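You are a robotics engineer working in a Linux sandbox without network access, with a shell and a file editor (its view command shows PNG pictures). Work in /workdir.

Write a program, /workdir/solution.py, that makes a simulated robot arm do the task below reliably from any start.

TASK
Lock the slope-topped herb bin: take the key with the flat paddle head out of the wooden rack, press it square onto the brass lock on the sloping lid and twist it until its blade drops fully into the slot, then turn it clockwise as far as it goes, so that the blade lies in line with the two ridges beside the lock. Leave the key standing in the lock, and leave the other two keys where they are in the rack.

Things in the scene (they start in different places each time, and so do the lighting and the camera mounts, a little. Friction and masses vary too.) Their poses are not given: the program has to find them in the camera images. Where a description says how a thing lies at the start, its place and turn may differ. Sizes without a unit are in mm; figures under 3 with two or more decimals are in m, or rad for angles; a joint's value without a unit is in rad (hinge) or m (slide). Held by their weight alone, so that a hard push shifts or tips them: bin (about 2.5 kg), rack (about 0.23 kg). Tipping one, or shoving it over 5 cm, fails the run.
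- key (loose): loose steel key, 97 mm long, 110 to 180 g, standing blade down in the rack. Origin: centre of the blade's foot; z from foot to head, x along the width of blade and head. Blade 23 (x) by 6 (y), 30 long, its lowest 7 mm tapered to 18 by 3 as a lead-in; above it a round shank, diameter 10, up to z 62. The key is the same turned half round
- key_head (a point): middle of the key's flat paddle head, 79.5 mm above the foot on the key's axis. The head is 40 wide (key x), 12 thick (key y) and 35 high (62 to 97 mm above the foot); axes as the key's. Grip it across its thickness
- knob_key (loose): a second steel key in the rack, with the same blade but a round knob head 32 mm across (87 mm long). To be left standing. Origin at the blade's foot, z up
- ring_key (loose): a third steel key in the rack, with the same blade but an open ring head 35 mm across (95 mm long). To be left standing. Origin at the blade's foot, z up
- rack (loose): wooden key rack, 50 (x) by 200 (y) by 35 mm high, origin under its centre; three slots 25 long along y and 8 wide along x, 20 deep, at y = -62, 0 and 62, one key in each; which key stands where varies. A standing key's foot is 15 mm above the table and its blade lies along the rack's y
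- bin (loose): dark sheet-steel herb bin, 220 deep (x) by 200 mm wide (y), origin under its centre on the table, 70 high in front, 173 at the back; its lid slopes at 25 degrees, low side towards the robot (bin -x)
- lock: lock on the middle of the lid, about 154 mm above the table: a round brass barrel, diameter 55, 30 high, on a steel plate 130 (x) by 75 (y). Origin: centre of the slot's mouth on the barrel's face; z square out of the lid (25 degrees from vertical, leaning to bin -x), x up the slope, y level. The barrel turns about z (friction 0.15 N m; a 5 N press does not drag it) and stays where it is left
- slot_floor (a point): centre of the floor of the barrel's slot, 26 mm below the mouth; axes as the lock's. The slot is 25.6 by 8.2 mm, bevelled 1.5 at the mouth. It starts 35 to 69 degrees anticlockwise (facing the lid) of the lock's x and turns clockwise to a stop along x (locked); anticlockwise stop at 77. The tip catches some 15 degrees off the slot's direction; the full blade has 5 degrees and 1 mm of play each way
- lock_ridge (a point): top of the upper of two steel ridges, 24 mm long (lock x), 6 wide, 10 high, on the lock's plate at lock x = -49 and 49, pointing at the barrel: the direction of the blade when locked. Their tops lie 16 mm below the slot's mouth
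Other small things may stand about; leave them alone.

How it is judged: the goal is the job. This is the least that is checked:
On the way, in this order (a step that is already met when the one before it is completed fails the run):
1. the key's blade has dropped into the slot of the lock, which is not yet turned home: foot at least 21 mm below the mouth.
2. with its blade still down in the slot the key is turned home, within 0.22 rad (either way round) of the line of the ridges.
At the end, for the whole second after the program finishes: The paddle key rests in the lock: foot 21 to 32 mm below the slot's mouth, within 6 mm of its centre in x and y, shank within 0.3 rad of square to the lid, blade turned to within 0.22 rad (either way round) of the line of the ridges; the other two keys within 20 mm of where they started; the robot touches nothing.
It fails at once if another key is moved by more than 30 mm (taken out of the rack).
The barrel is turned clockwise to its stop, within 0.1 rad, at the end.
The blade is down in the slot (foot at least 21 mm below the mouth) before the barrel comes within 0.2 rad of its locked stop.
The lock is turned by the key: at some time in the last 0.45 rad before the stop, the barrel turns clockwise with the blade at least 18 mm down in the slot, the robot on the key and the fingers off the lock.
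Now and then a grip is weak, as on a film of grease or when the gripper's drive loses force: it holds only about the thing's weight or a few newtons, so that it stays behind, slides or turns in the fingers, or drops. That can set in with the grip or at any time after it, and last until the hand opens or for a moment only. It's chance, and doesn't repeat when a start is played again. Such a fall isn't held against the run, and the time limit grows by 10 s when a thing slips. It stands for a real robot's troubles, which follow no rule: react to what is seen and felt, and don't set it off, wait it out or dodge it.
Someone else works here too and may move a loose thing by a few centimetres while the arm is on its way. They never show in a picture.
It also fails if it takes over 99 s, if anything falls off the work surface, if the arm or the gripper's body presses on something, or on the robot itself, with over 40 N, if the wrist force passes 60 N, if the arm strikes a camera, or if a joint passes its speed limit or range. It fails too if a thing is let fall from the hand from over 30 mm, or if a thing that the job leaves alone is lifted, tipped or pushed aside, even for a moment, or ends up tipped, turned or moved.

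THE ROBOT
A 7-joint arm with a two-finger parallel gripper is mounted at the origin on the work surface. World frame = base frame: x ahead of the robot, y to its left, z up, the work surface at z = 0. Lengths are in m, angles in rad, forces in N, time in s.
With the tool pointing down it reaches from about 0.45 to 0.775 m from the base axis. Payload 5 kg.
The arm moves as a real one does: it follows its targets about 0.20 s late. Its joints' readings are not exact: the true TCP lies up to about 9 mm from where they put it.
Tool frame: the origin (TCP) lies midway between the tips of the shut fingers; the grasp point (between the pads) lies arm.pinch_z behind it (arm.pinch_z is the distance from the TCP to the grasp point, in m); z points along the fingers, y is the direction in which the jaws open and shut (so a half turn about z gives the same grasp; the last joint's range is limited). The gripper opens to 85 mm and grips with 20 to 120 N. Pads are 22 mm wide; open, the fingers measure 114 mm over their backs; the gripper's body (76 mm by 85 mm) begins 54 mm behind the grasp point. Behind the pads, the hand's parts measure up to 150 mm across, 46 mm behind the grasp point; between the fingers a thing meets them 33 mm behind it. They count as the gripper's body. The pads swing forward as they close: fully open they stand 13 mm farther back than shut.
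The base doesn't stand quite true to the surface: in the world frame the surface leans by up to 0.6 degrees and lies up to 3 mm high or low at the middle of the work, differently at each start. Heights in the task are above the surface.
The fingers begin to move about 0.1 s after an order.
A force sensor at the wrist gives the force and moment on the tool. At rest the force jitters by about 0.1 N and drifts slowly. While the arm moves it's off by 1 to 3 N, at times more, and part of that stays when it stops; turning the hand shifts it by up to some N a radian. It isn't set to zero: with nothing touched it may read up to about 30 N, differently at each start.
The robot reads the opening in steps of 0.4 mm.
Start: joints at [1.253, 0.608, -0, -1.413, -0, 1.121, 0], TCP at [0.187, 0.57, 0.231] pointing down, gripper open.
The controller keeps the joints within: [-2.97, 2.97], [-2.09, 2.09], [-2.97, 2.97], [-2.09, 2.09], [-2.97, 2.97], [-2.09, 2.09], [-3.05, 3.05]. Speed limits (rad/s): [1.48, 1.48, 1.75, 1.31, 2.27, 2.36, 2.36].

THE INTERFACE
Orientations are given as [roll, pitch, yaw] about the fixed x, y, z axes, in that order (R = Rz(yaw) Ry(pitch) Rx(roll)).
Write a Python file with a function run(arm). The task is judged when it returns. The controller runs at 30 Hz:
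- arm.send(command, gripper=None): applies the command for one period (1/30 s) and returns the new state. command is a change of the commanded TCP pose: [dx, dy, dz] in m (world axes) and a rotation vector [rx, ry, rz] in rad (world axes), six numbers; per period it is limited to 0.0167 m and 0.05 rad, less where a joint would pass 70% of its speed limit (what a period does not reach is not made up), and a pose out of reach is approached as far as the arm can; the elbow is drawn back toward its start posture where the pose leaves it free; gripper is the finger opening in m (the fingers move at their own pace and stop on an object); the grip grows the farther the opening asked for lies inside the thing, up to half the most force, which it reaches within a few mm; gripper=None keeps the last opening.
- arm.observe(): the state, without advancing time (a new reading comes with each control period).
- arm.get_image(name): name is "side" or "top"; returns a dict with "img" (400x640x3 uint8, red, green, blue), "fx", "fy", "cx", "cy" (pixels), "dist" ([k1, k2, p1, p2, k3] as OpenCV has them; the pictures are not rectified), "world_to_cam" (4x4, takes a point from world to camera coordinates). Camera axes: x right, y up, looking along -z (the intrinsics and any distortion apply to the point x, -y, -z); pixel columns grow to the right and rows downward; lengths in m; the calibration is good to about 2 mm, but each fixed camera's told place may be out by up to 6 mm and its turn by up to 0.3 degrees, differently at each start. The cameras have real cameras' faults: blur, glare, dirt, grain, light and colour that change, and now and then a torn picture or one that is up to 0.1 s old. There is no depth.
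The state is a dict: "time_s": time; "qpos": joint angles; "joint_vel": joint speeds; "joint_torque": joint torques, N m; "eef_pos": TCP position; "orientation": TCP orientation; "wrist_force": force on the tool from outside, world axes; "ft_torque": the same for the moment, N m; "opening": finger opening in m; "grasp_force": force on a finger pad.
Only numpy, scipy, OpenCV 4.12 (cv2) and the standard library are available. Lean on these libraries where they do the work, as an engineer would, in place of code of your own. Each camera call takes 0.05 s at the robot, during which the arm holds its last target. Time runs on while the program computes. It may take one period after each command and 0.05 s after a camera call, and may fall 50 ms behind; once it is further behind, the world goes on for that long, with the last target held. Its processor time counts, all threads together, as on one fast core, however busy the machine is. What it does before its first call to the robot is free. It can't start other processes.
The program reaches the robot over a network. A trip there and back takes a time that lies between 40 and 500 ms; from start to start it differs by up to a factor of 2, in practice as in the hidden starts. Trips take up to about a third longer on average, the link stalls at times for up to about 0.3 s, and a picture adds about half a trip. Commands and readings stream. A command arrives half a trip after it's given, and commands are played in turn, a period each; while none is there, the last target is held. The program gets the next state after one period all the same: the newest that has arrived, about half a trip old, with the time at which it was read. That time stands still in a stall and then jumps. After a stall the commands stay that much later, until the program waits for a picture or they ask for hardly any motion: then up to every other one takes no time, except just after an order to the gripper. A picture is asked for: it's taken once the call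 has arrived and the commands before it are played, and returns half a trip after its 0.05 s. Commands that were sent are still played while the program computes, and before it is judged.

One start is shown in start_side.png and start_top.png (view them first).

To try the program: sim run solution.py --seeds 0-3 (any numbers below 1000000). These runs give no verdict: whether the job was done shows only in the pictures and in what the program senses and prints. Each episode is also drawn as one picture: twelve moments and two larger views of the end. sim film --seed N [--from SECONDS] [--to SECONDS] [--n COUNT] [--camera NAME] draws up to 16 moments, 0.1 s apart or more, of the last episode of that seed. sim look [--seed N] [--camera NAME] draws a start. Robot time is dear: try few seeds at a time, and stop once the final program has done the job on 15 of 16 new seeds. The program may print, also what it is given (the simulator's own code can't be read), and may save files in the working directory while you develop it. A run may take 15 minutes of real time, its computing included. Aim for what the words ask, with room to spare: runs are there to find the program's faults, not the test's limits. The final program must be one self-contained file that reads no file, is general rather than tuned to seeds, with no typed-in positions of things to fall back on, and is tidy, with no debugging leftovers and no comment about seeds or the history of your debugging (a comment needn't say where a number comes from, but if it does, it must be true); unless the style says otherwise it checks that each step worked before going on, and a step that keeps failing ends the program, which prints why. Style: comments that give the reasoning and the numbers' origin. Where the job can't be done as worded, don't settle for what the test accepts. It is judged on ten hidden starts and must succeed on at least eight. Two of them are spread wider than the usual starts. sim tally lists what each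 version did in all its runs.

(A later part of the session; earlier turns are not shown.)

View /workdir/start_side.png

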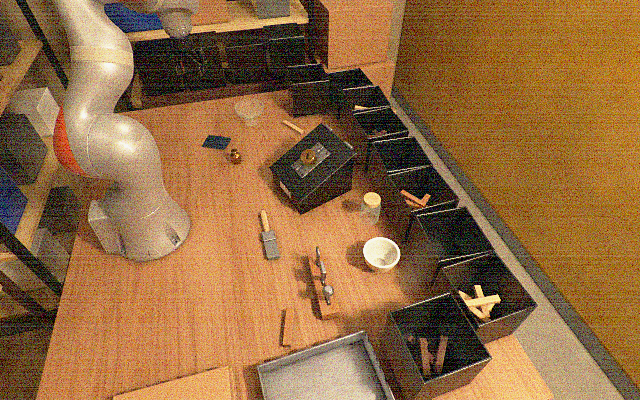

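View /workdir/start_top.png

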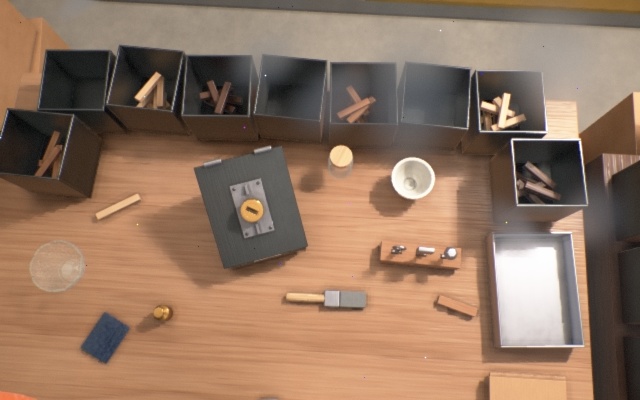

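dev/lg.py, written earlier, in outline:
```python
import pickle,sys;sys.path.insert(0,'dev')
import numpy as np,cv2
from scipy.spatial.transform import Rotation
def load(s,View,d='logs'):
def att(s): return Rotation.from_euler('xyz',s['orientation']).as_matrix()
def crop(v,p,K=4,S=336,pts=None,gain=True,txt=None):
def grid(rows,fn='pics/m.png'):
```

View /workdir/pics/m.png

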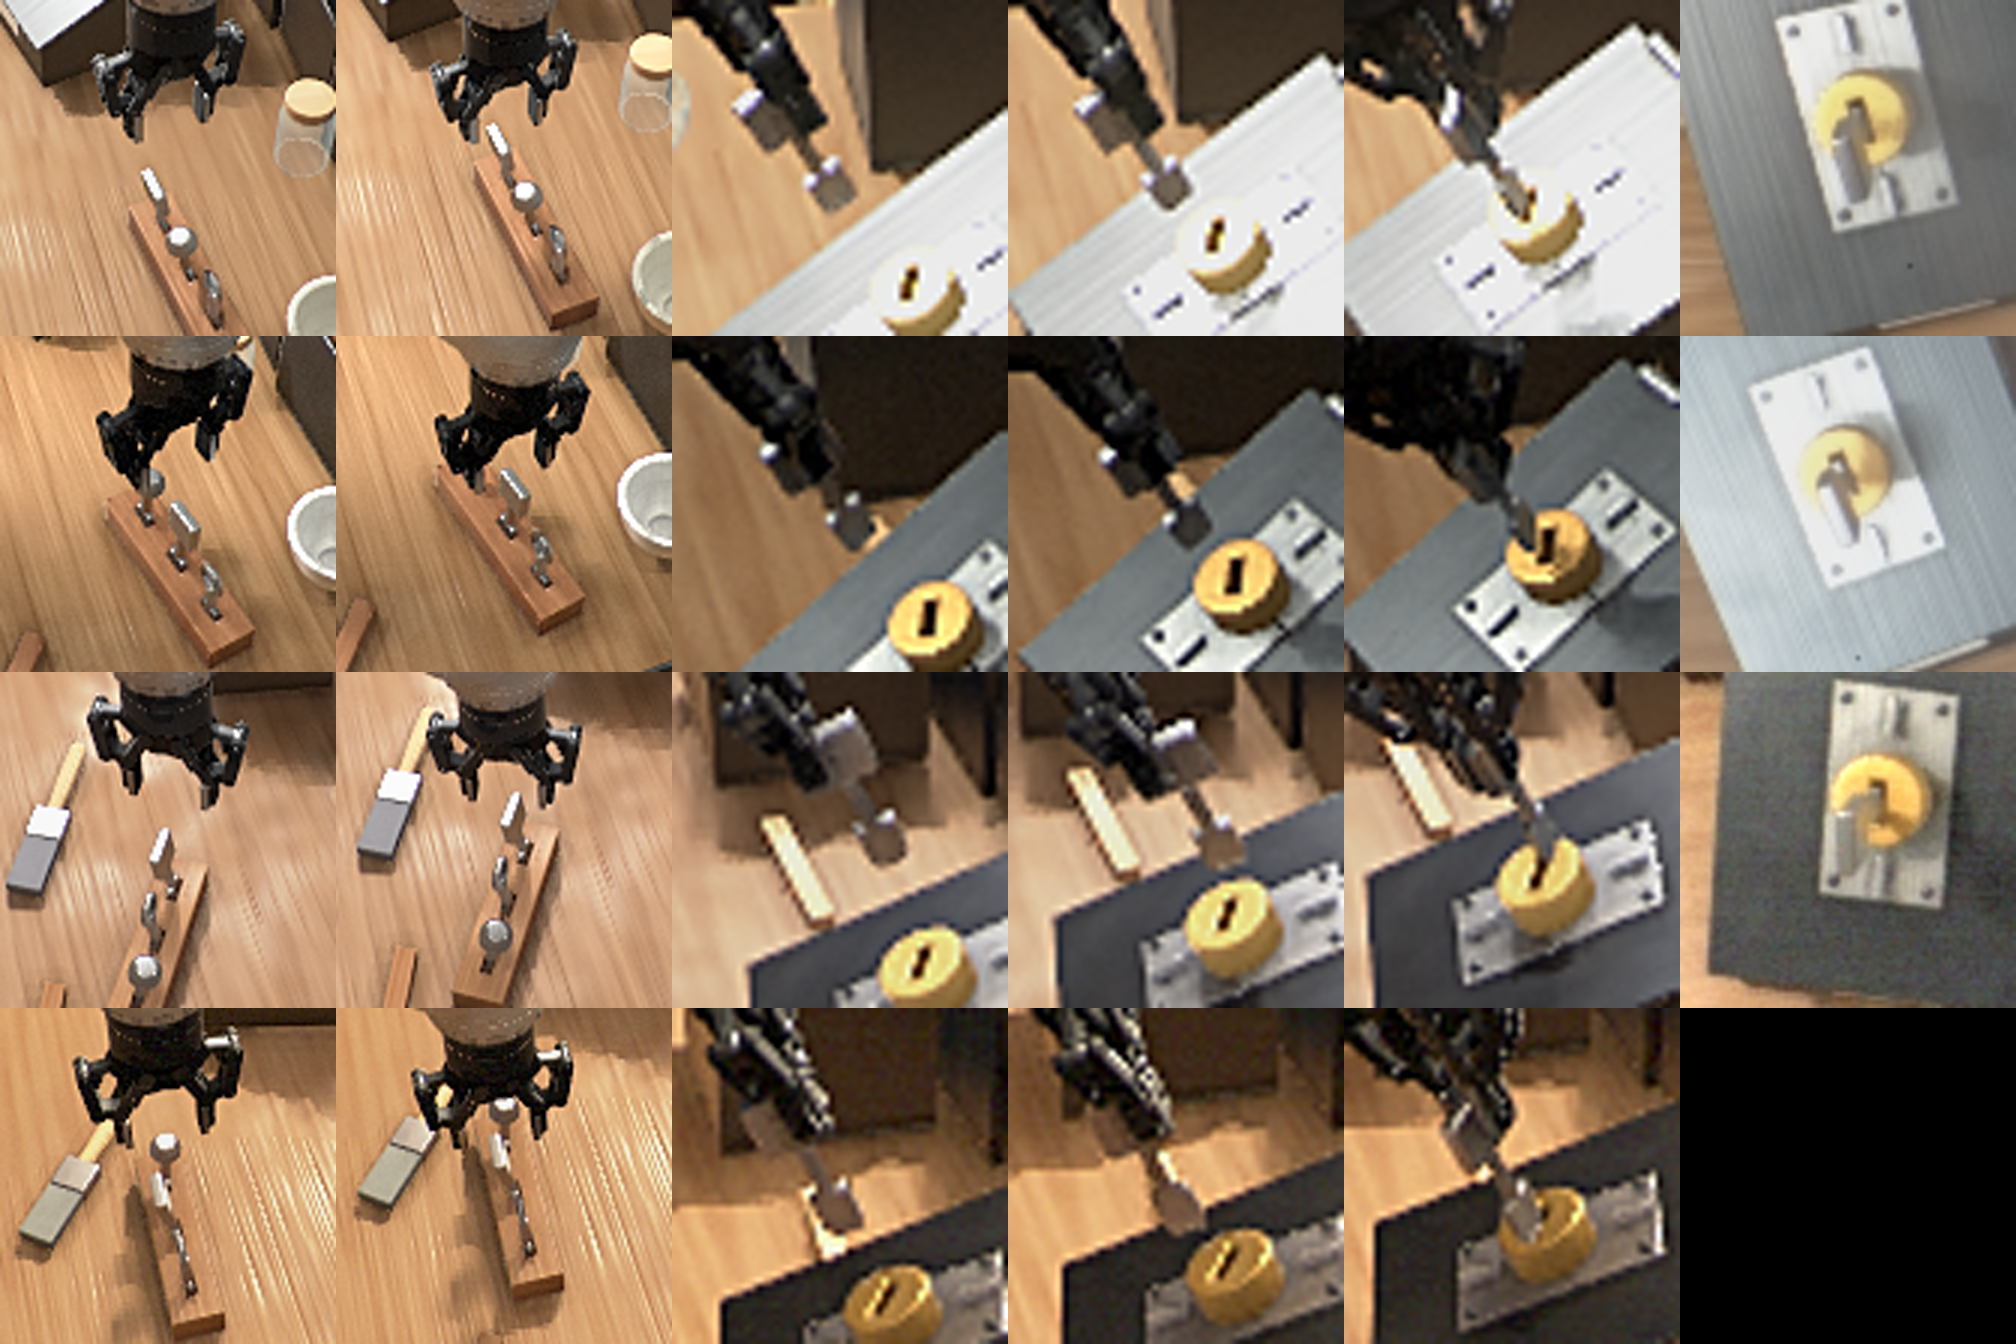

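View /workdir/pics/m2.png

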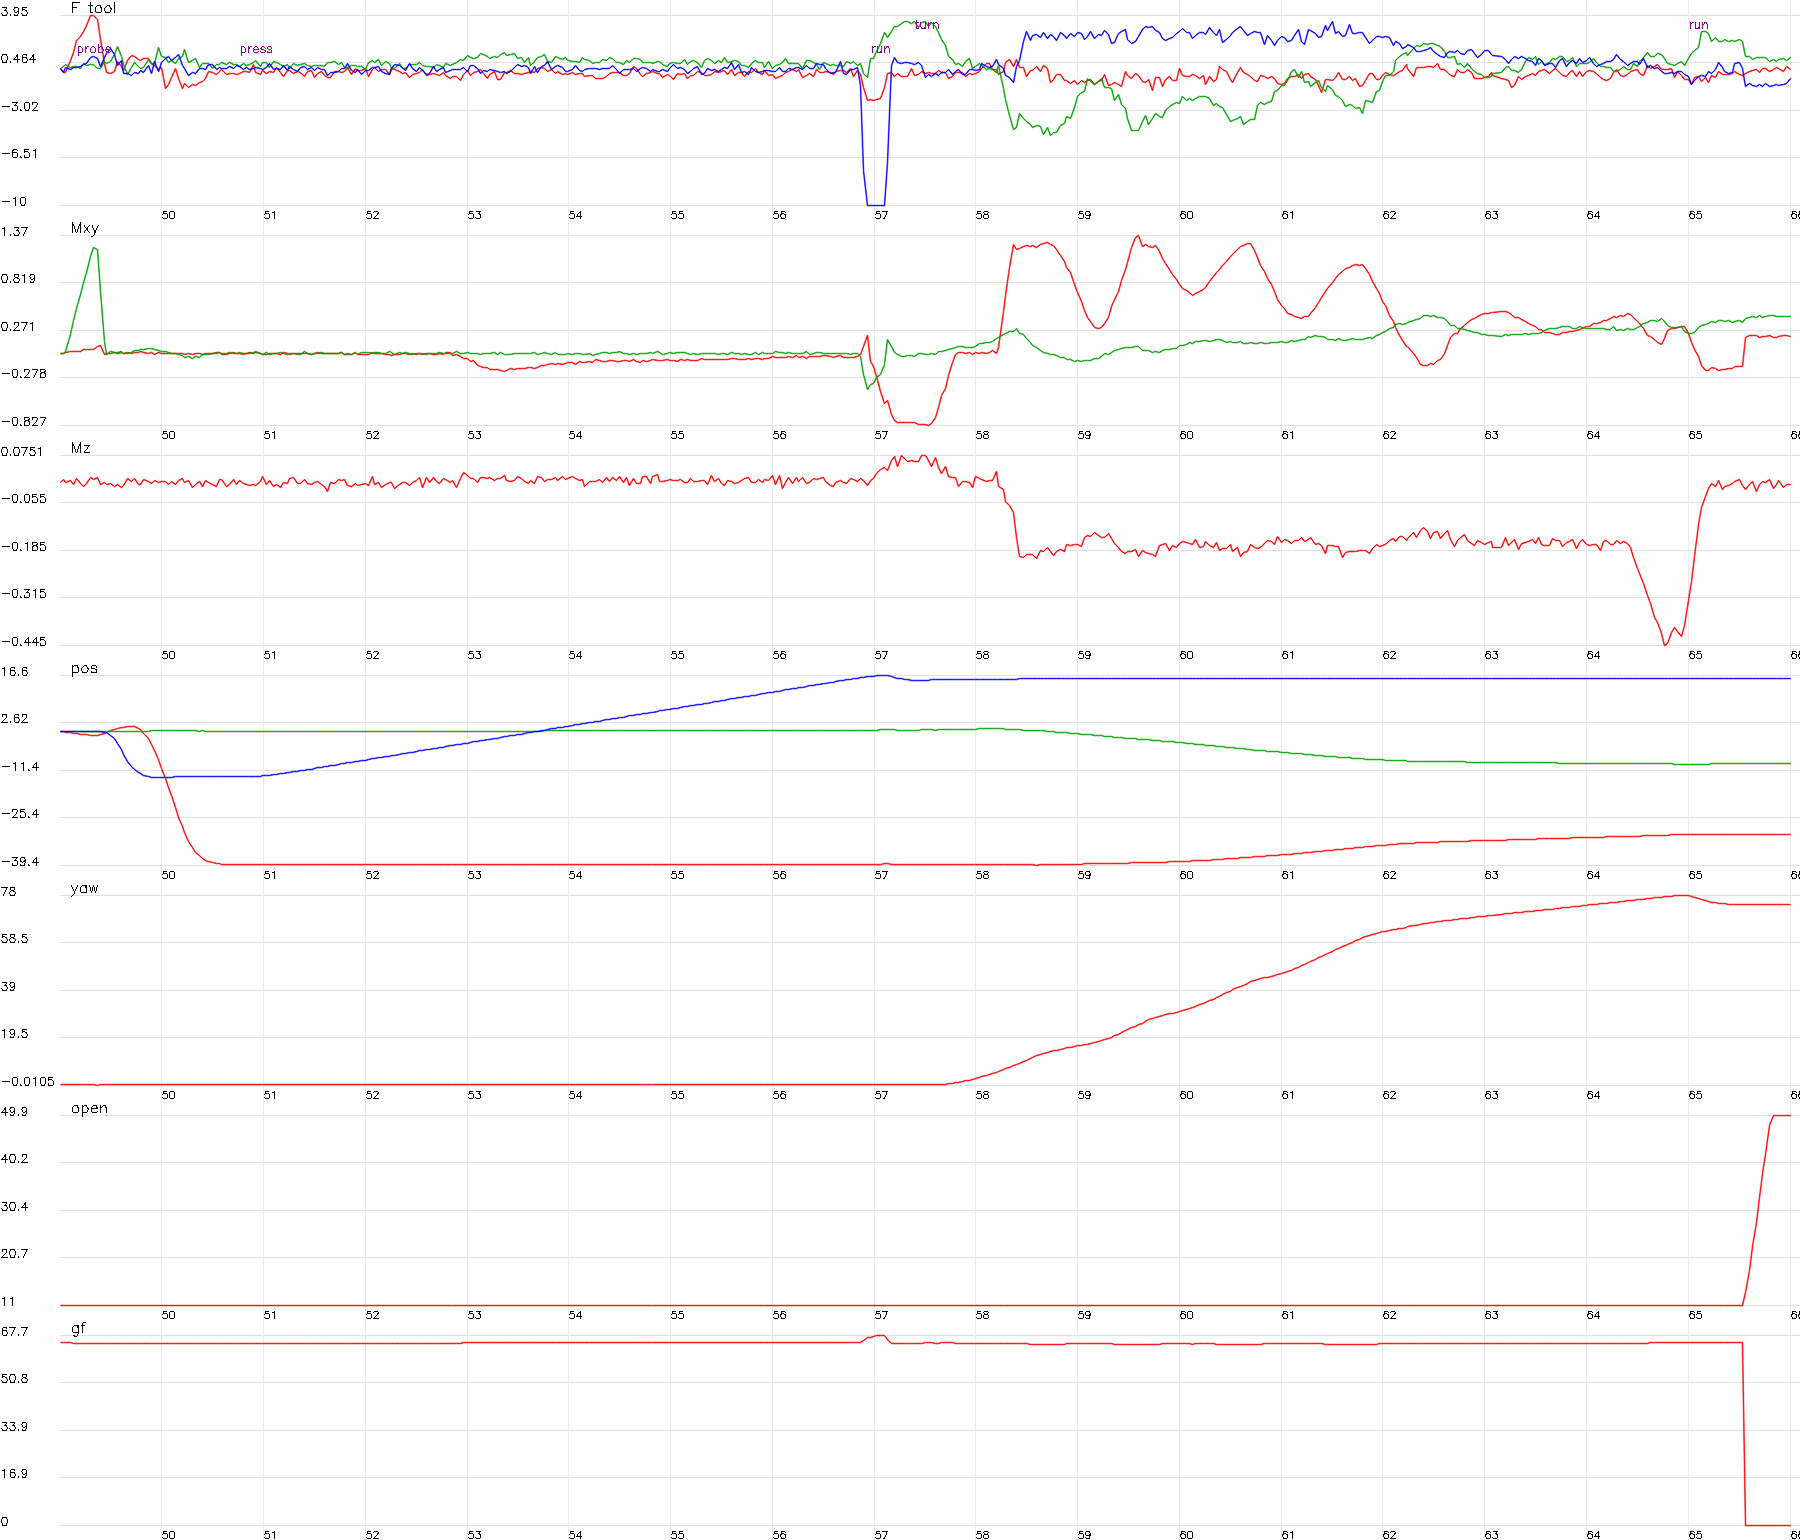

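```bash
cd /workdir; cat > dev/vis2.py <<'E'


def block(x, y, z):
    return np.array(list(itertools.product(x, y, z)), float) * MM


def rod(radius, z0, z1):
    return np.vstack([circle(radius, z, 10)[:, :3] for z in (z0, z1)])


BLADE = np.vstack([block((-9, 9), (-1.5, 1.5), (0,)), block((-11.5, 11.5), (-3, 3), (7, 30))])
SHOULDER = block((-11.5, 11.5), (-3, 3), (20, 30))
SHANK = rod(5, 30, 62)
PADDLE = block((-20, 20), (-6, 6), (62, 97))
KNOB = np.vstack([circle(16 * np.cos(a), 71 + 16 * np.sin(a), 14)[:, :3] for a in np.linspace(-1.3, 1.3, 7)])
RING = np.vstack([circle(17.5, y, 14)[:, [0, 2, 1]] for y in (-2, 2)]) + (0, 0, 77.5 * MM)
RACK = block((-25, 25), (-100, 100), (0, 35))


def moved(solids, R, origin):
    return [s @ R.T + origin for s in solids]


def hull_of(view, solid):
    uv = view.project(solid).astype(np.float32)
    order = cv2.convexHull(uv, returnPoints=False)[:, 0]
    return solid[order], uv[order]


def unhidden(view, edges, hulls):
    uv = view.project(edges[:, :3])
    keep = np.ones(len(uv), bool)
    for hull in hulls:
        side = np.roll(hull, -1, 0) - hull
        rel = uv[:, None] - hull
        depth = (side[:, 0] * rel[..., 1] - side[:, 1] * rel[..., 0]) / (np.linalg.norm(side, axis=1) + 1e-9)
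        keep &= depth.min(1) < -0.5
    return edges[keep]


def outline(view, solids, covers=(), spacing=1.5):
    """Edge samples round the joint silhouette of convex solids"""
    hulls = [hull_of(view, s) for s in [*solids, *covers]]
    edges = []
    for i, (corners, uv) in enumerate(hulls[:len(solids)]):
        sides = np.roll(corners, -1, 0) - corners
        length = np.linalg.norm(np.roll(uv, -1, 0) - uv, axis=1)
        end = np.cumsum(length)
        s = np.arange(spacing / 2, end[-1], spacing)
        k = np.searchsorted(end, s)
        along = 1 - (end[k] - s) / length[k]
        e = np.hstack([corners[k] + along[:, None] * sides[k], sides[k] / np.linalg.norm(sides[k], axis=1)[:, None]])
        edges.append(unhidden(view, e, [h for j, (_, h) in enumerate(hulls) if j != i]))
    return np.vstack(edges)


def step_across(view, image, edges, reach=1.3):
    """inside minus outside"""
    uv = view.project(edges[:, :3])
    d = view.project(edges[:, :3] + MM * edges[:, 3:]) - uv
    inward = d[:, ::-1] * (-1, 1) / np.linalg.norm(d, axis=1)[:, None] * reach
    return sample(image, uv + inward) - sample(image, uv - inward)


def finger_solids(opening):
    back = 13 * (opening / 0.085) ** 2
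    w = opening / MM / 2
    tips = [np.vstack([block((-11, 11), (s * w, s * (w + 7)), (-back,)), block((-11, 11), (s * w, s * (w + 8)), (-back - 37,))]) for s in (-1, 1)]
    links = [block((-19, 19), (s * (w - 8), s * (w + 30)), (-back - 37, -110)) for s in (-1, 1)]
    return tips, links + [block((-38, 38), (-43, 43), (-65, -200))]


def local(edges, R, origin):
    return np.hstack([(edges[:, :3] - origin) @ R, edges[:, 3:] @ R])


def rack_model(view, pose, heads, covers=()):
    R, o = rot("z", pose[2]), np.array([pose[0], pose[1], 0])
    keys = [s for head, y in zip(heads, SLOT_YS) for s in moved([SHOULDER, SHANK, head], R @ rot("z", np.pi / 2), o + R @ (0, y, 15 * MM))]
    steel = outline(view, keys, covers)
    wood = np.vstack([outline(view, moved([RACK], R, o), [*keys, *covers], 4), outline(view, moved([RACK[1::2]], R, o), [*keys, *covers], 4)])
    return local(steel, R, o), local(wood, R, o)


def rack_score(view, pose, steel, wood):
    R, o = rot("z", pose[2]), np.array([pose[0], pose[1], 0])
    steel = place(steel, R, o)
    return 0.35 * edge_support(view, place(wood, R, o)).mean() + 0.65 * edge_support(view, steel).mean() + step_across(view, view.grey, steel).mean()


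def track_rack(view, pose, heads, covers=()):
    steel, wood = rack_model(view, pose, heads, covers)
    def features(p):
        R, o = rot("z", p[2]), np.array([p[0], p[1], 0])
        e = place(np.vstack([steel[::2], wood[::2]]), R, o)
        uv, layer, weight = edge_features(view, e)
        k = e[:len(steel[::2])]
        c = view.project(k[:, :3]); d = view.project(k[:, :3] + MM * k[:, 3:]) - c
        inward = d[:, ::-1] * (-1, 1) / np.linalg.norm(d, axis=1)[:, None] * 1.6
        return np.vstack([uv, c + inward, c - inward]), np.r_[layer, np.full(2 * len(c), BINS)], np.r_[weight, np.full(len(c), 1 / len(c)), np.full(len(c), -1 / len(c))].astype(np.float32)
    start = scan(view, direction_maps(view) + [view.grey], features, ((pose[0] - .05, pose[0] + .05), (pose[1] - .05, pose[1] + .05)), pose[2] + np.radians(np.arange(-24, 25, 3)), 0.05, 1)[0]
    steel, wood = rack_model(view, start, heads, covers)
    return climb(lambda p: rack_score(view, p, steel, wood), start, (2 * MM, 2 * MM, 0.02))


def find_fingers(view, p, R, opening):
    tips, rest = finger_solids(opening)
    edges = outline(view, moved(tips, R, p), moved(rest, R, p), 1.0)
    dark = -np.log(cv2.GaussianBlur(view.img[..., 0], (0, 0), 0.6) + 10)
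    def score(d):
        e = edges + np.r_[d, 0, 0, 0, 0]
        return edge_support(view, e).mean() + 0.5 * np.tanh(1.5 * step_across(view, dark, e)).mean()
    grid = np.array(list(itertools.product(np.arange(-21, 22, 3), np.arange(-24, 25, 4)))) * MM
    return climb(score, max(grid, key=score), (2 * MM, 2 * MM)), edges
E
cat dev/vis.py dev/vis2.py > dev/v.py
cat > dev/t7.py <<'E'
from lg import *;from v import *;import time
rows=[]
def heads_of(v,r):
    h=head_scores(v,r);i,j=max(itertools.permutations(range(3),2),key=lambda a:h[a[0],:2].sum()+h[a[1],2:].sum())
    return [PADDLE if k==i else KNOB if k==j else RING for k in range(3)]
for s in range(4):
    log,P=load(s,View);r=find_rack(P[0][2])[0][1];H=heads_of(P[0][2],r);row=[]
    for k in(0,1,2,3):
        n,st,v=P[k];cov=moved(sum(finger_solids(st['opening']),[]),att(st),st['eef_pos']) if k>1 else []
        t=time.process_time();sc,p=track_rack(v,r,H,cov);e=place(np.vstack(rack_model(v,p,H,cov)),rot('z',p[2]),np.r_[p[:2],0])
        print(s,k,round(sc,2),(p-r)*1e3,'%.2f'%(time.process_time()-t),end=' ')
        if k>1:
            (sf,d),fe=find_fingers(v,st['eef_pos'],att(st),st['opening']);e=np.vstack([e,fe+np.r_[d,0,0,0,0]]);print(round(sf,2),d*1e3,end='')
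        print();row.append(crop(v,np.r_[r[:2],.09],5,500,e))
    rows.append(row)
grid(rows)
for s in range(4,12):
    d=pickle.load(open(f'data/s{s}.pkl','rb'));v=View(d['top']);r=find_rack(v)[0][1];H=heads_of(v,r)
    for v in(v,View(d['side'][:2]),View(d['side'][2:])):
        sc,p=track_rack(v,r+(.02,-.02,.1),H);print(s,round(sc,2),(p-r)*1e3,end=' | ')
    print()
E
python3 dev/t7.py
```

View /workdir/pics/m.png

```text
0 0 0.87 [ 0.83 -1.87  2.71] 0.09 
0 1 0.86 [-7.49 -1.81 14.65] 0.13 
0 2 0.73 [-14.22  -2.22  73.64] 0.19 0.9 [-6.22 -6.62]
0 3 0.73 [-14.18  -2.42  71.05] 0.19 0.85 [-8.73  1.02]
1 0 0.87 [  2.25  -0.45 -10.35] 0.16 
1 1 0.9 [  7.69 -11.88  -5.87] 0.21 
1 2 0.74 [  9.72 -11.   -72.8 ] 0.24 1.05 [-8.28 -2.95]
1 3 0.67 [ 10.91 -12.18 -99.92] 0.20 0.95 [-7.89 -2.93]
2 0 0.72 [-0.02 -0.55  2.7 ] 0.09 
2 1 0.97 [  1.97   5.04 -11.56] 0.12 
2 2 0.72 [ -0.57   5.03 169.96] 0.14 1.07 [8.9  4.06]
2 3 0.73 [ -0.76   5.07 172.97] 0.13 0.93 [9.71 6.05]
3 0 0.74 [0.56 0.88 3.06] 0.09 
3 1 0.89 [ 1.39  0.64 -1.22] 0.12 
3 2 0.59 [-10.06   0.51 103.28] 0.13 0.8 [-0.66 -4.31]
3 3 0.71 [-8.17  4.   70.64] 0.14 0.67 [-7.27  4.28]
4 0.88 [ 1.27  0.64 12.26] | 4 0.66 [-0.84 -2.24  2.18] | 4 0.59 [ -1.26  -2.24 -20.17] | 
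5 0.82 [-0.09 -1.1  -7.57] | 5 0.89 [ 1.03  1.25 -8.17] | 5 0.86 [  0.41   1.73 -24.08] | 
6 0.8 [ 2.35  0.77 -7.31] | 6 0.78 [  7.3    9.73 -15.43] | 6 0.7 [ 8.27 10.58 27.39] | 
7 0.72 [ 1.88  0.44 -5.9 ] | 7 0.96 [-1.76  4.84  1.99] | 7 0.93 [ -2.48   5.31 -10.51] | 
8 0.85 [ 1.59  0.36 -3.73] | 8 1.1 [0.43 1.61 2.45] | 8 0.82 [ 1.28 -0.18 -5.52] | 
9 0.75 [0.98 0.46 7.74] | 9 0.92 [-10.48   2.81  -1.76] | 9 0.83 [-11.63   2.55  22.65] | 
10 0.73 [ 0.42 -0.68 10.42] | 10 0.94 [-3.92  6.38 12.81] | 10 0.81 [ -1.71   7.8  -48.14] | 
11 0.77 [ 2.01  0.85 16.37] | 11 0.96 [9.86 3.55 9.29] | 11 0.89 [ 9.62  3.79 38.16] |
```

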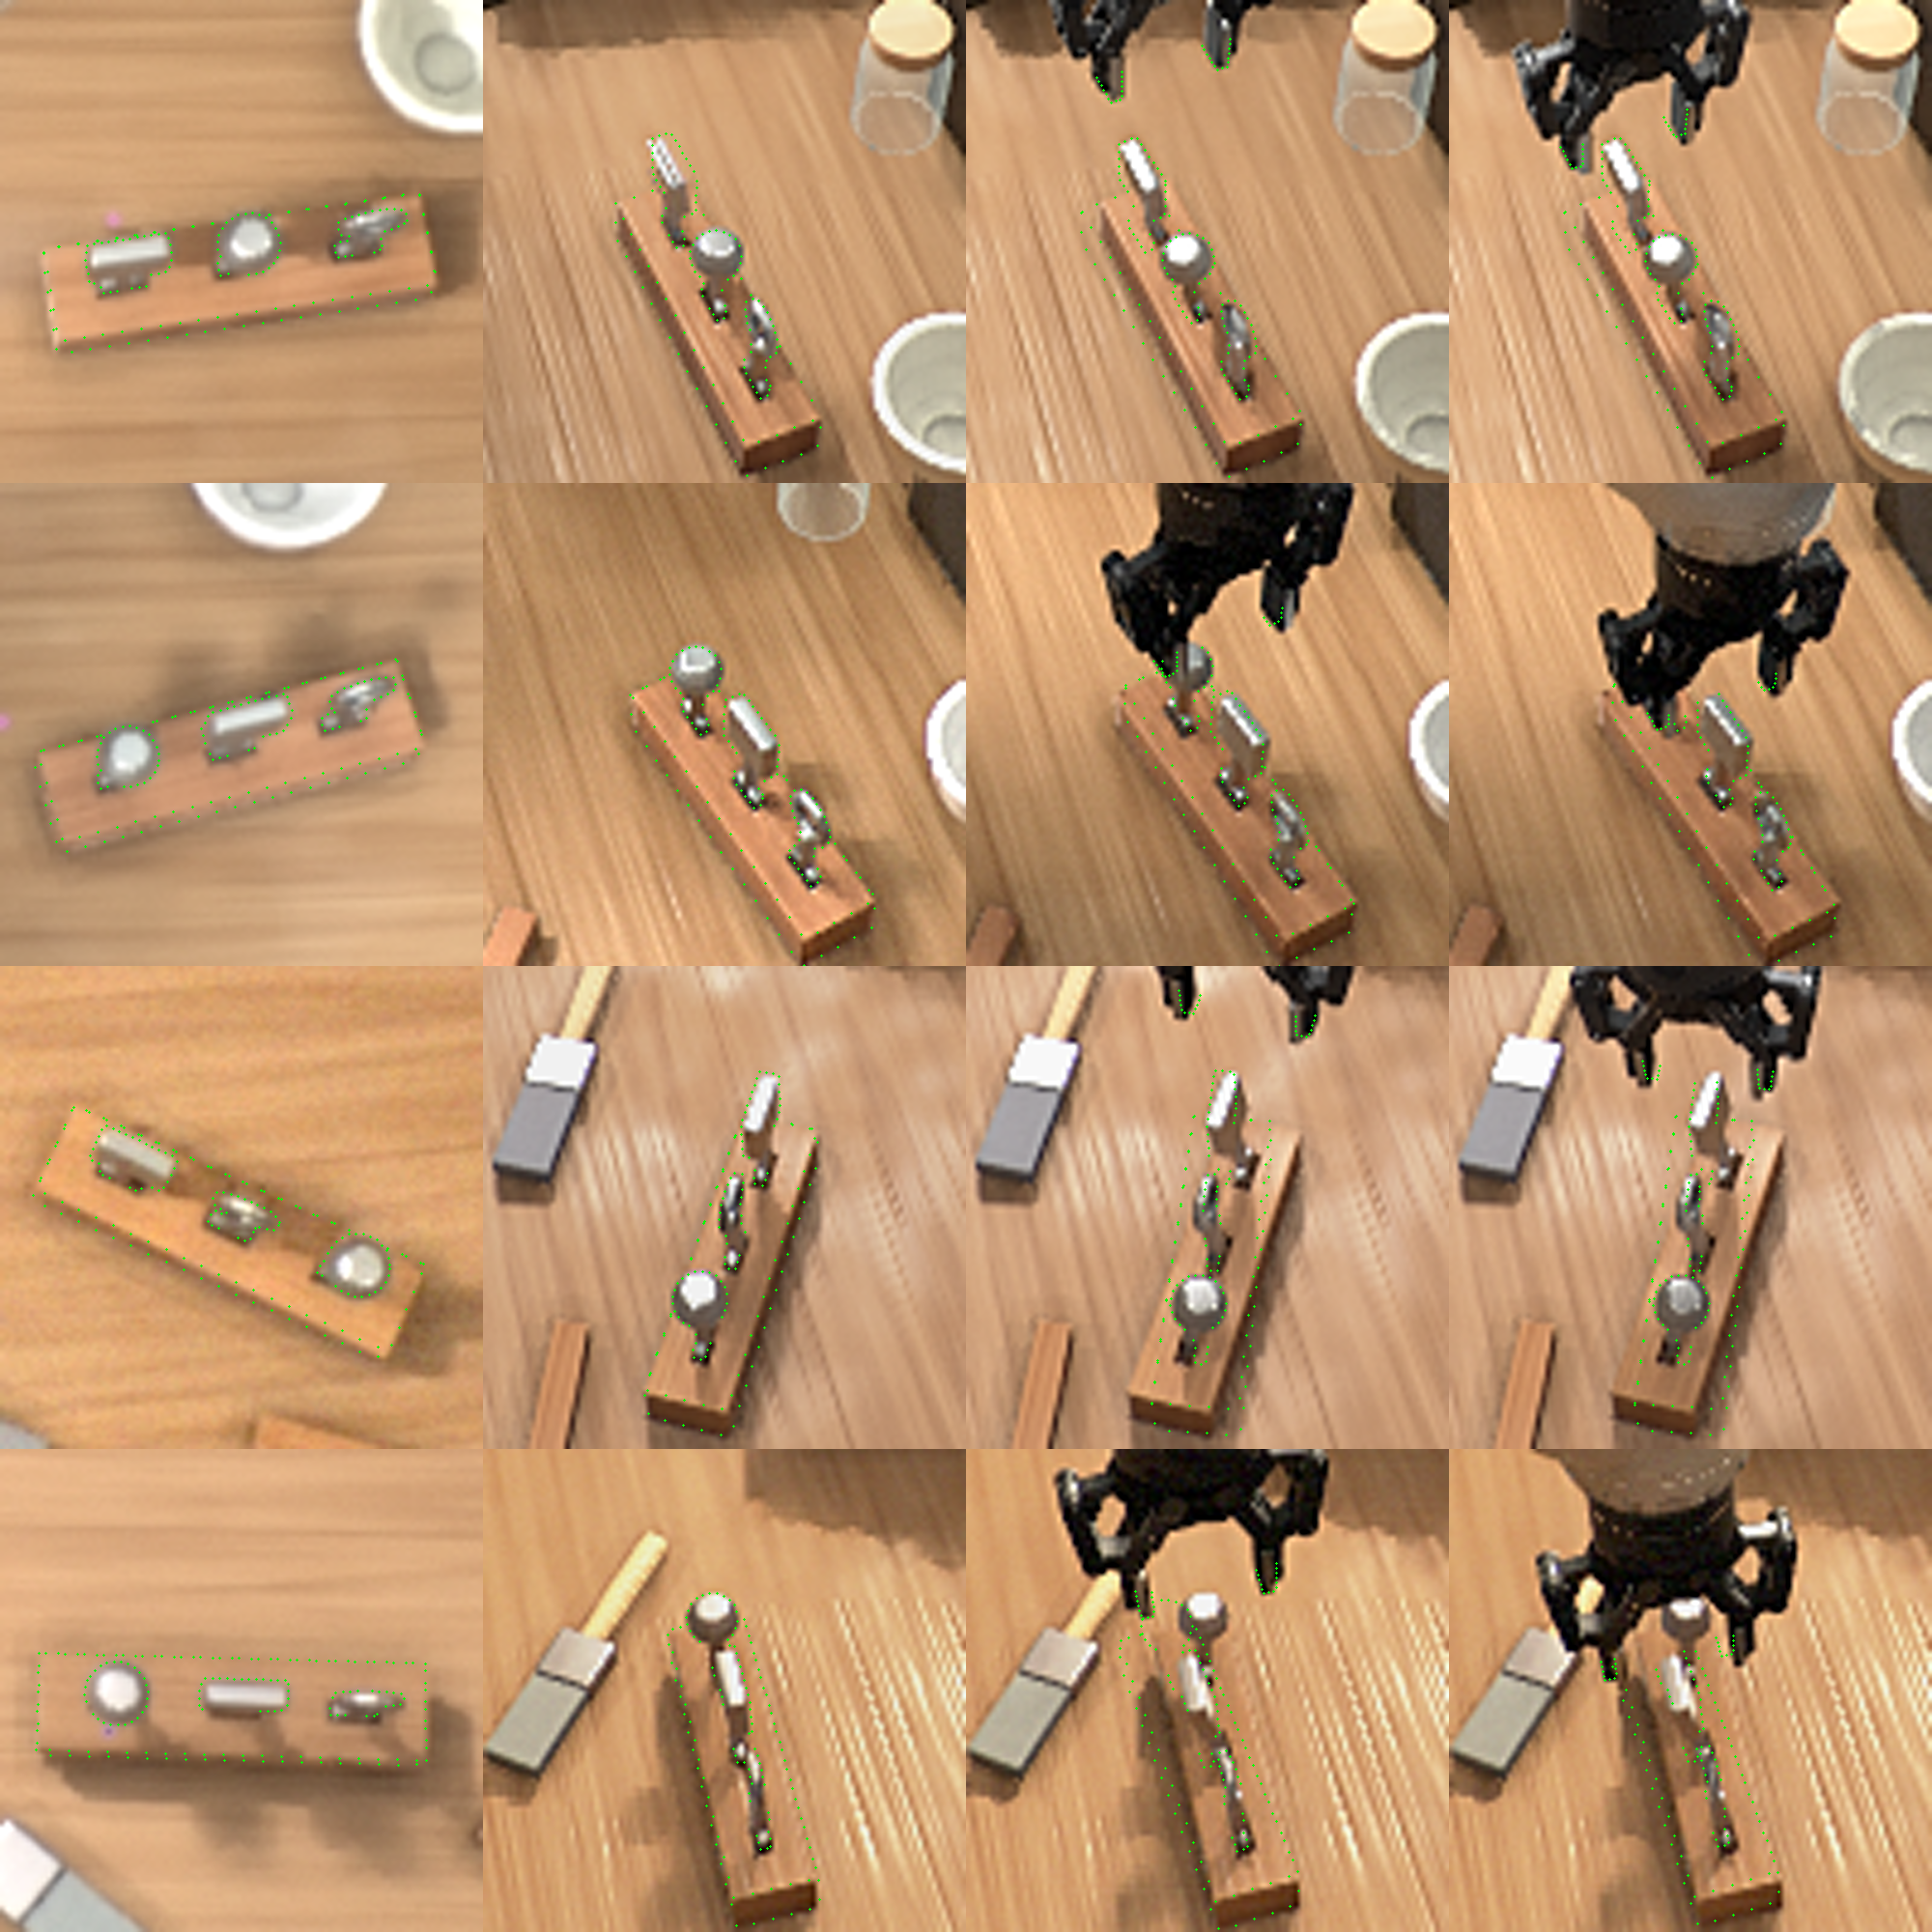

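```bash
cd /workdir; cat > dev/t8.py <<'E'
from lg import *;from v import *;import v as V
S=[]
for s in range(4):
    log,P=load(s,View);S+=[(P[k][2],P[k][1]) for k in(2,3)]
for f in('ex_-0.096','ex_-0.078'):
    pics=pickle.load(open(f'data/{f}.pk','rb'))[1];S+=[(View(pics[n]['side']),pics[n]['st']) for n in('high','hover85','hover45')]
def mk(i,t0,t1,x):
    def fs(opening):
        back = 13 * (opening / 0.085) ** 2;w = opening / MM / 2
        tips = [np.vstack([block((-x,x), (s * (w+i), s * (w + t0)), (-back,)), block((-x,x), (s * (w+i), s * (w + t1)), (-back - 37,))]) for s in (-1, 1)]
        links = [block((-19, 19), (s * (w - 8), s * (w + 30)), (-back - 37, -110)) for s in (-1, 1)]
        return tips, links + [block((-38, 38), (-43, 43), (-65, -200))]
    return fs
for a in[(0,7,8,11),(0,9,9,11),(0,9,12,11),(0,11,11,11),(0,11,14,11),(0,7,14,11),(-1,9,12,11),(1,9,12,11),(0,9,12,9),(0,13,14,11)]:
    V.finger_solids=mk(*a);r=[find_fingers(v,st['eef_pos'],att(st),st['opening'])[0] for v,st in S];print(a,np.mean([x[0] for x in r]).round(3),np.array([x[1] for x in r]).T.round(3).ravel()*1e3)
V.finger_solids=mk(0,9,12,11);im=[]
for v,st in S[:12]:
    (s,d),e=find_fingers(v,st['eef_pos'],att(st),st['opening']);im.append(crop(v,st['eef_pos']+(0,0,.03),8,480,e+np.r_[d,0,0,0,0]))
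grid([im[:4],im[4:8],im[8:]])
E
python3 dev/t8.py
```

View /workdir/pics/m.png

```text
(0, 7, 8, 11) 0.955 [-6. -9. -8. -8.  9. 10. -1. -7. -6. -6. -7. 10. 10. 10. -7.  1. -3. -3.  4.  6. -4.  4. -6. -5. -2.  7.  6.  5.]
(0, 9, 9, 11) 0.939 [-5. -6. -8. -8. 10.  8.  0. -4. -6. -5. -7. 10. 11. 11. -5. -3. -2. -3.  5.  4.  2.  4. -1. -5. -2.  6.  6.  4.]
(0, 9, 12, 11) 0.949 [-5. -5. -8. -7. 10.  6. -2.  0. -6. -6. -7. 11. 10. 11. -6. -5. -2. -4.  6.  6. -3.  3.  0. -3. -2.  6.  7.  5.]
(0, 11, 11, 11) 0.946 [-4. -5.  8. -4.  5.  5. -1. -1. -3. -5. -4.  6.  6.  5. -4. -2. 17. -4.  4.  7.  4.  3. -6. -4. -4.  6.  4.  5.]
(0, 11, 14, 11) 0.983 [-5. -5. -4. -4.  6.  6. -2. -2. -3. -5. -4.  6.  6.  6. -3. -2. -3. -3.  5.  7.  4.  3. -2. -3. -4.  6.  4.  4.]
(0, 7, 14, 11) 0.966 [-6. -6. -8. -8.  9.  8. -2.  1. -6. -6. -5. 10.  8. 10. -7. -6. -3. -4.  4.  4. -5.  3. -7. -5. -8.  6.  4.  4.]
(-1, 9, 12, 11) 0.936 [-5. -6. -8. -7.  5.  7. -2.  0. -5. -6. -7.  5.  8.  5. -6. -4. -2. -2.  1.  4. -3.  3. -7. -4. -2.  3.  4.  2.]
(1, 9, 12, 11) 0.984 [-5. -6. -8. -7. 11.  9. -2. -1. -6. -6. -7. 11.  9. 11. -5. -3. -3. -3.  7.  6. -2.  3. -0. -3. -1.  7.  6.  5.]
(0, 9, 12, 9) 0.944 [-5. -5. -7. -7. 11.  8. -2.  0. -4. -7. -6. 11. 10. 10. -7. -6. -4. -6.  7.  4. -5.  1. -9. -3. -4.  6.  5.  3.]
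(0, 13, 14, 11) 0.98 [-4. -4. -3. -4.  7.  5. -1. -2. -2. -3. -4.  6.  6.  5. -2. -0. -2. -3.  8.  7.  2.  3. -3. -3. -1.  7.  8.  5.]
```

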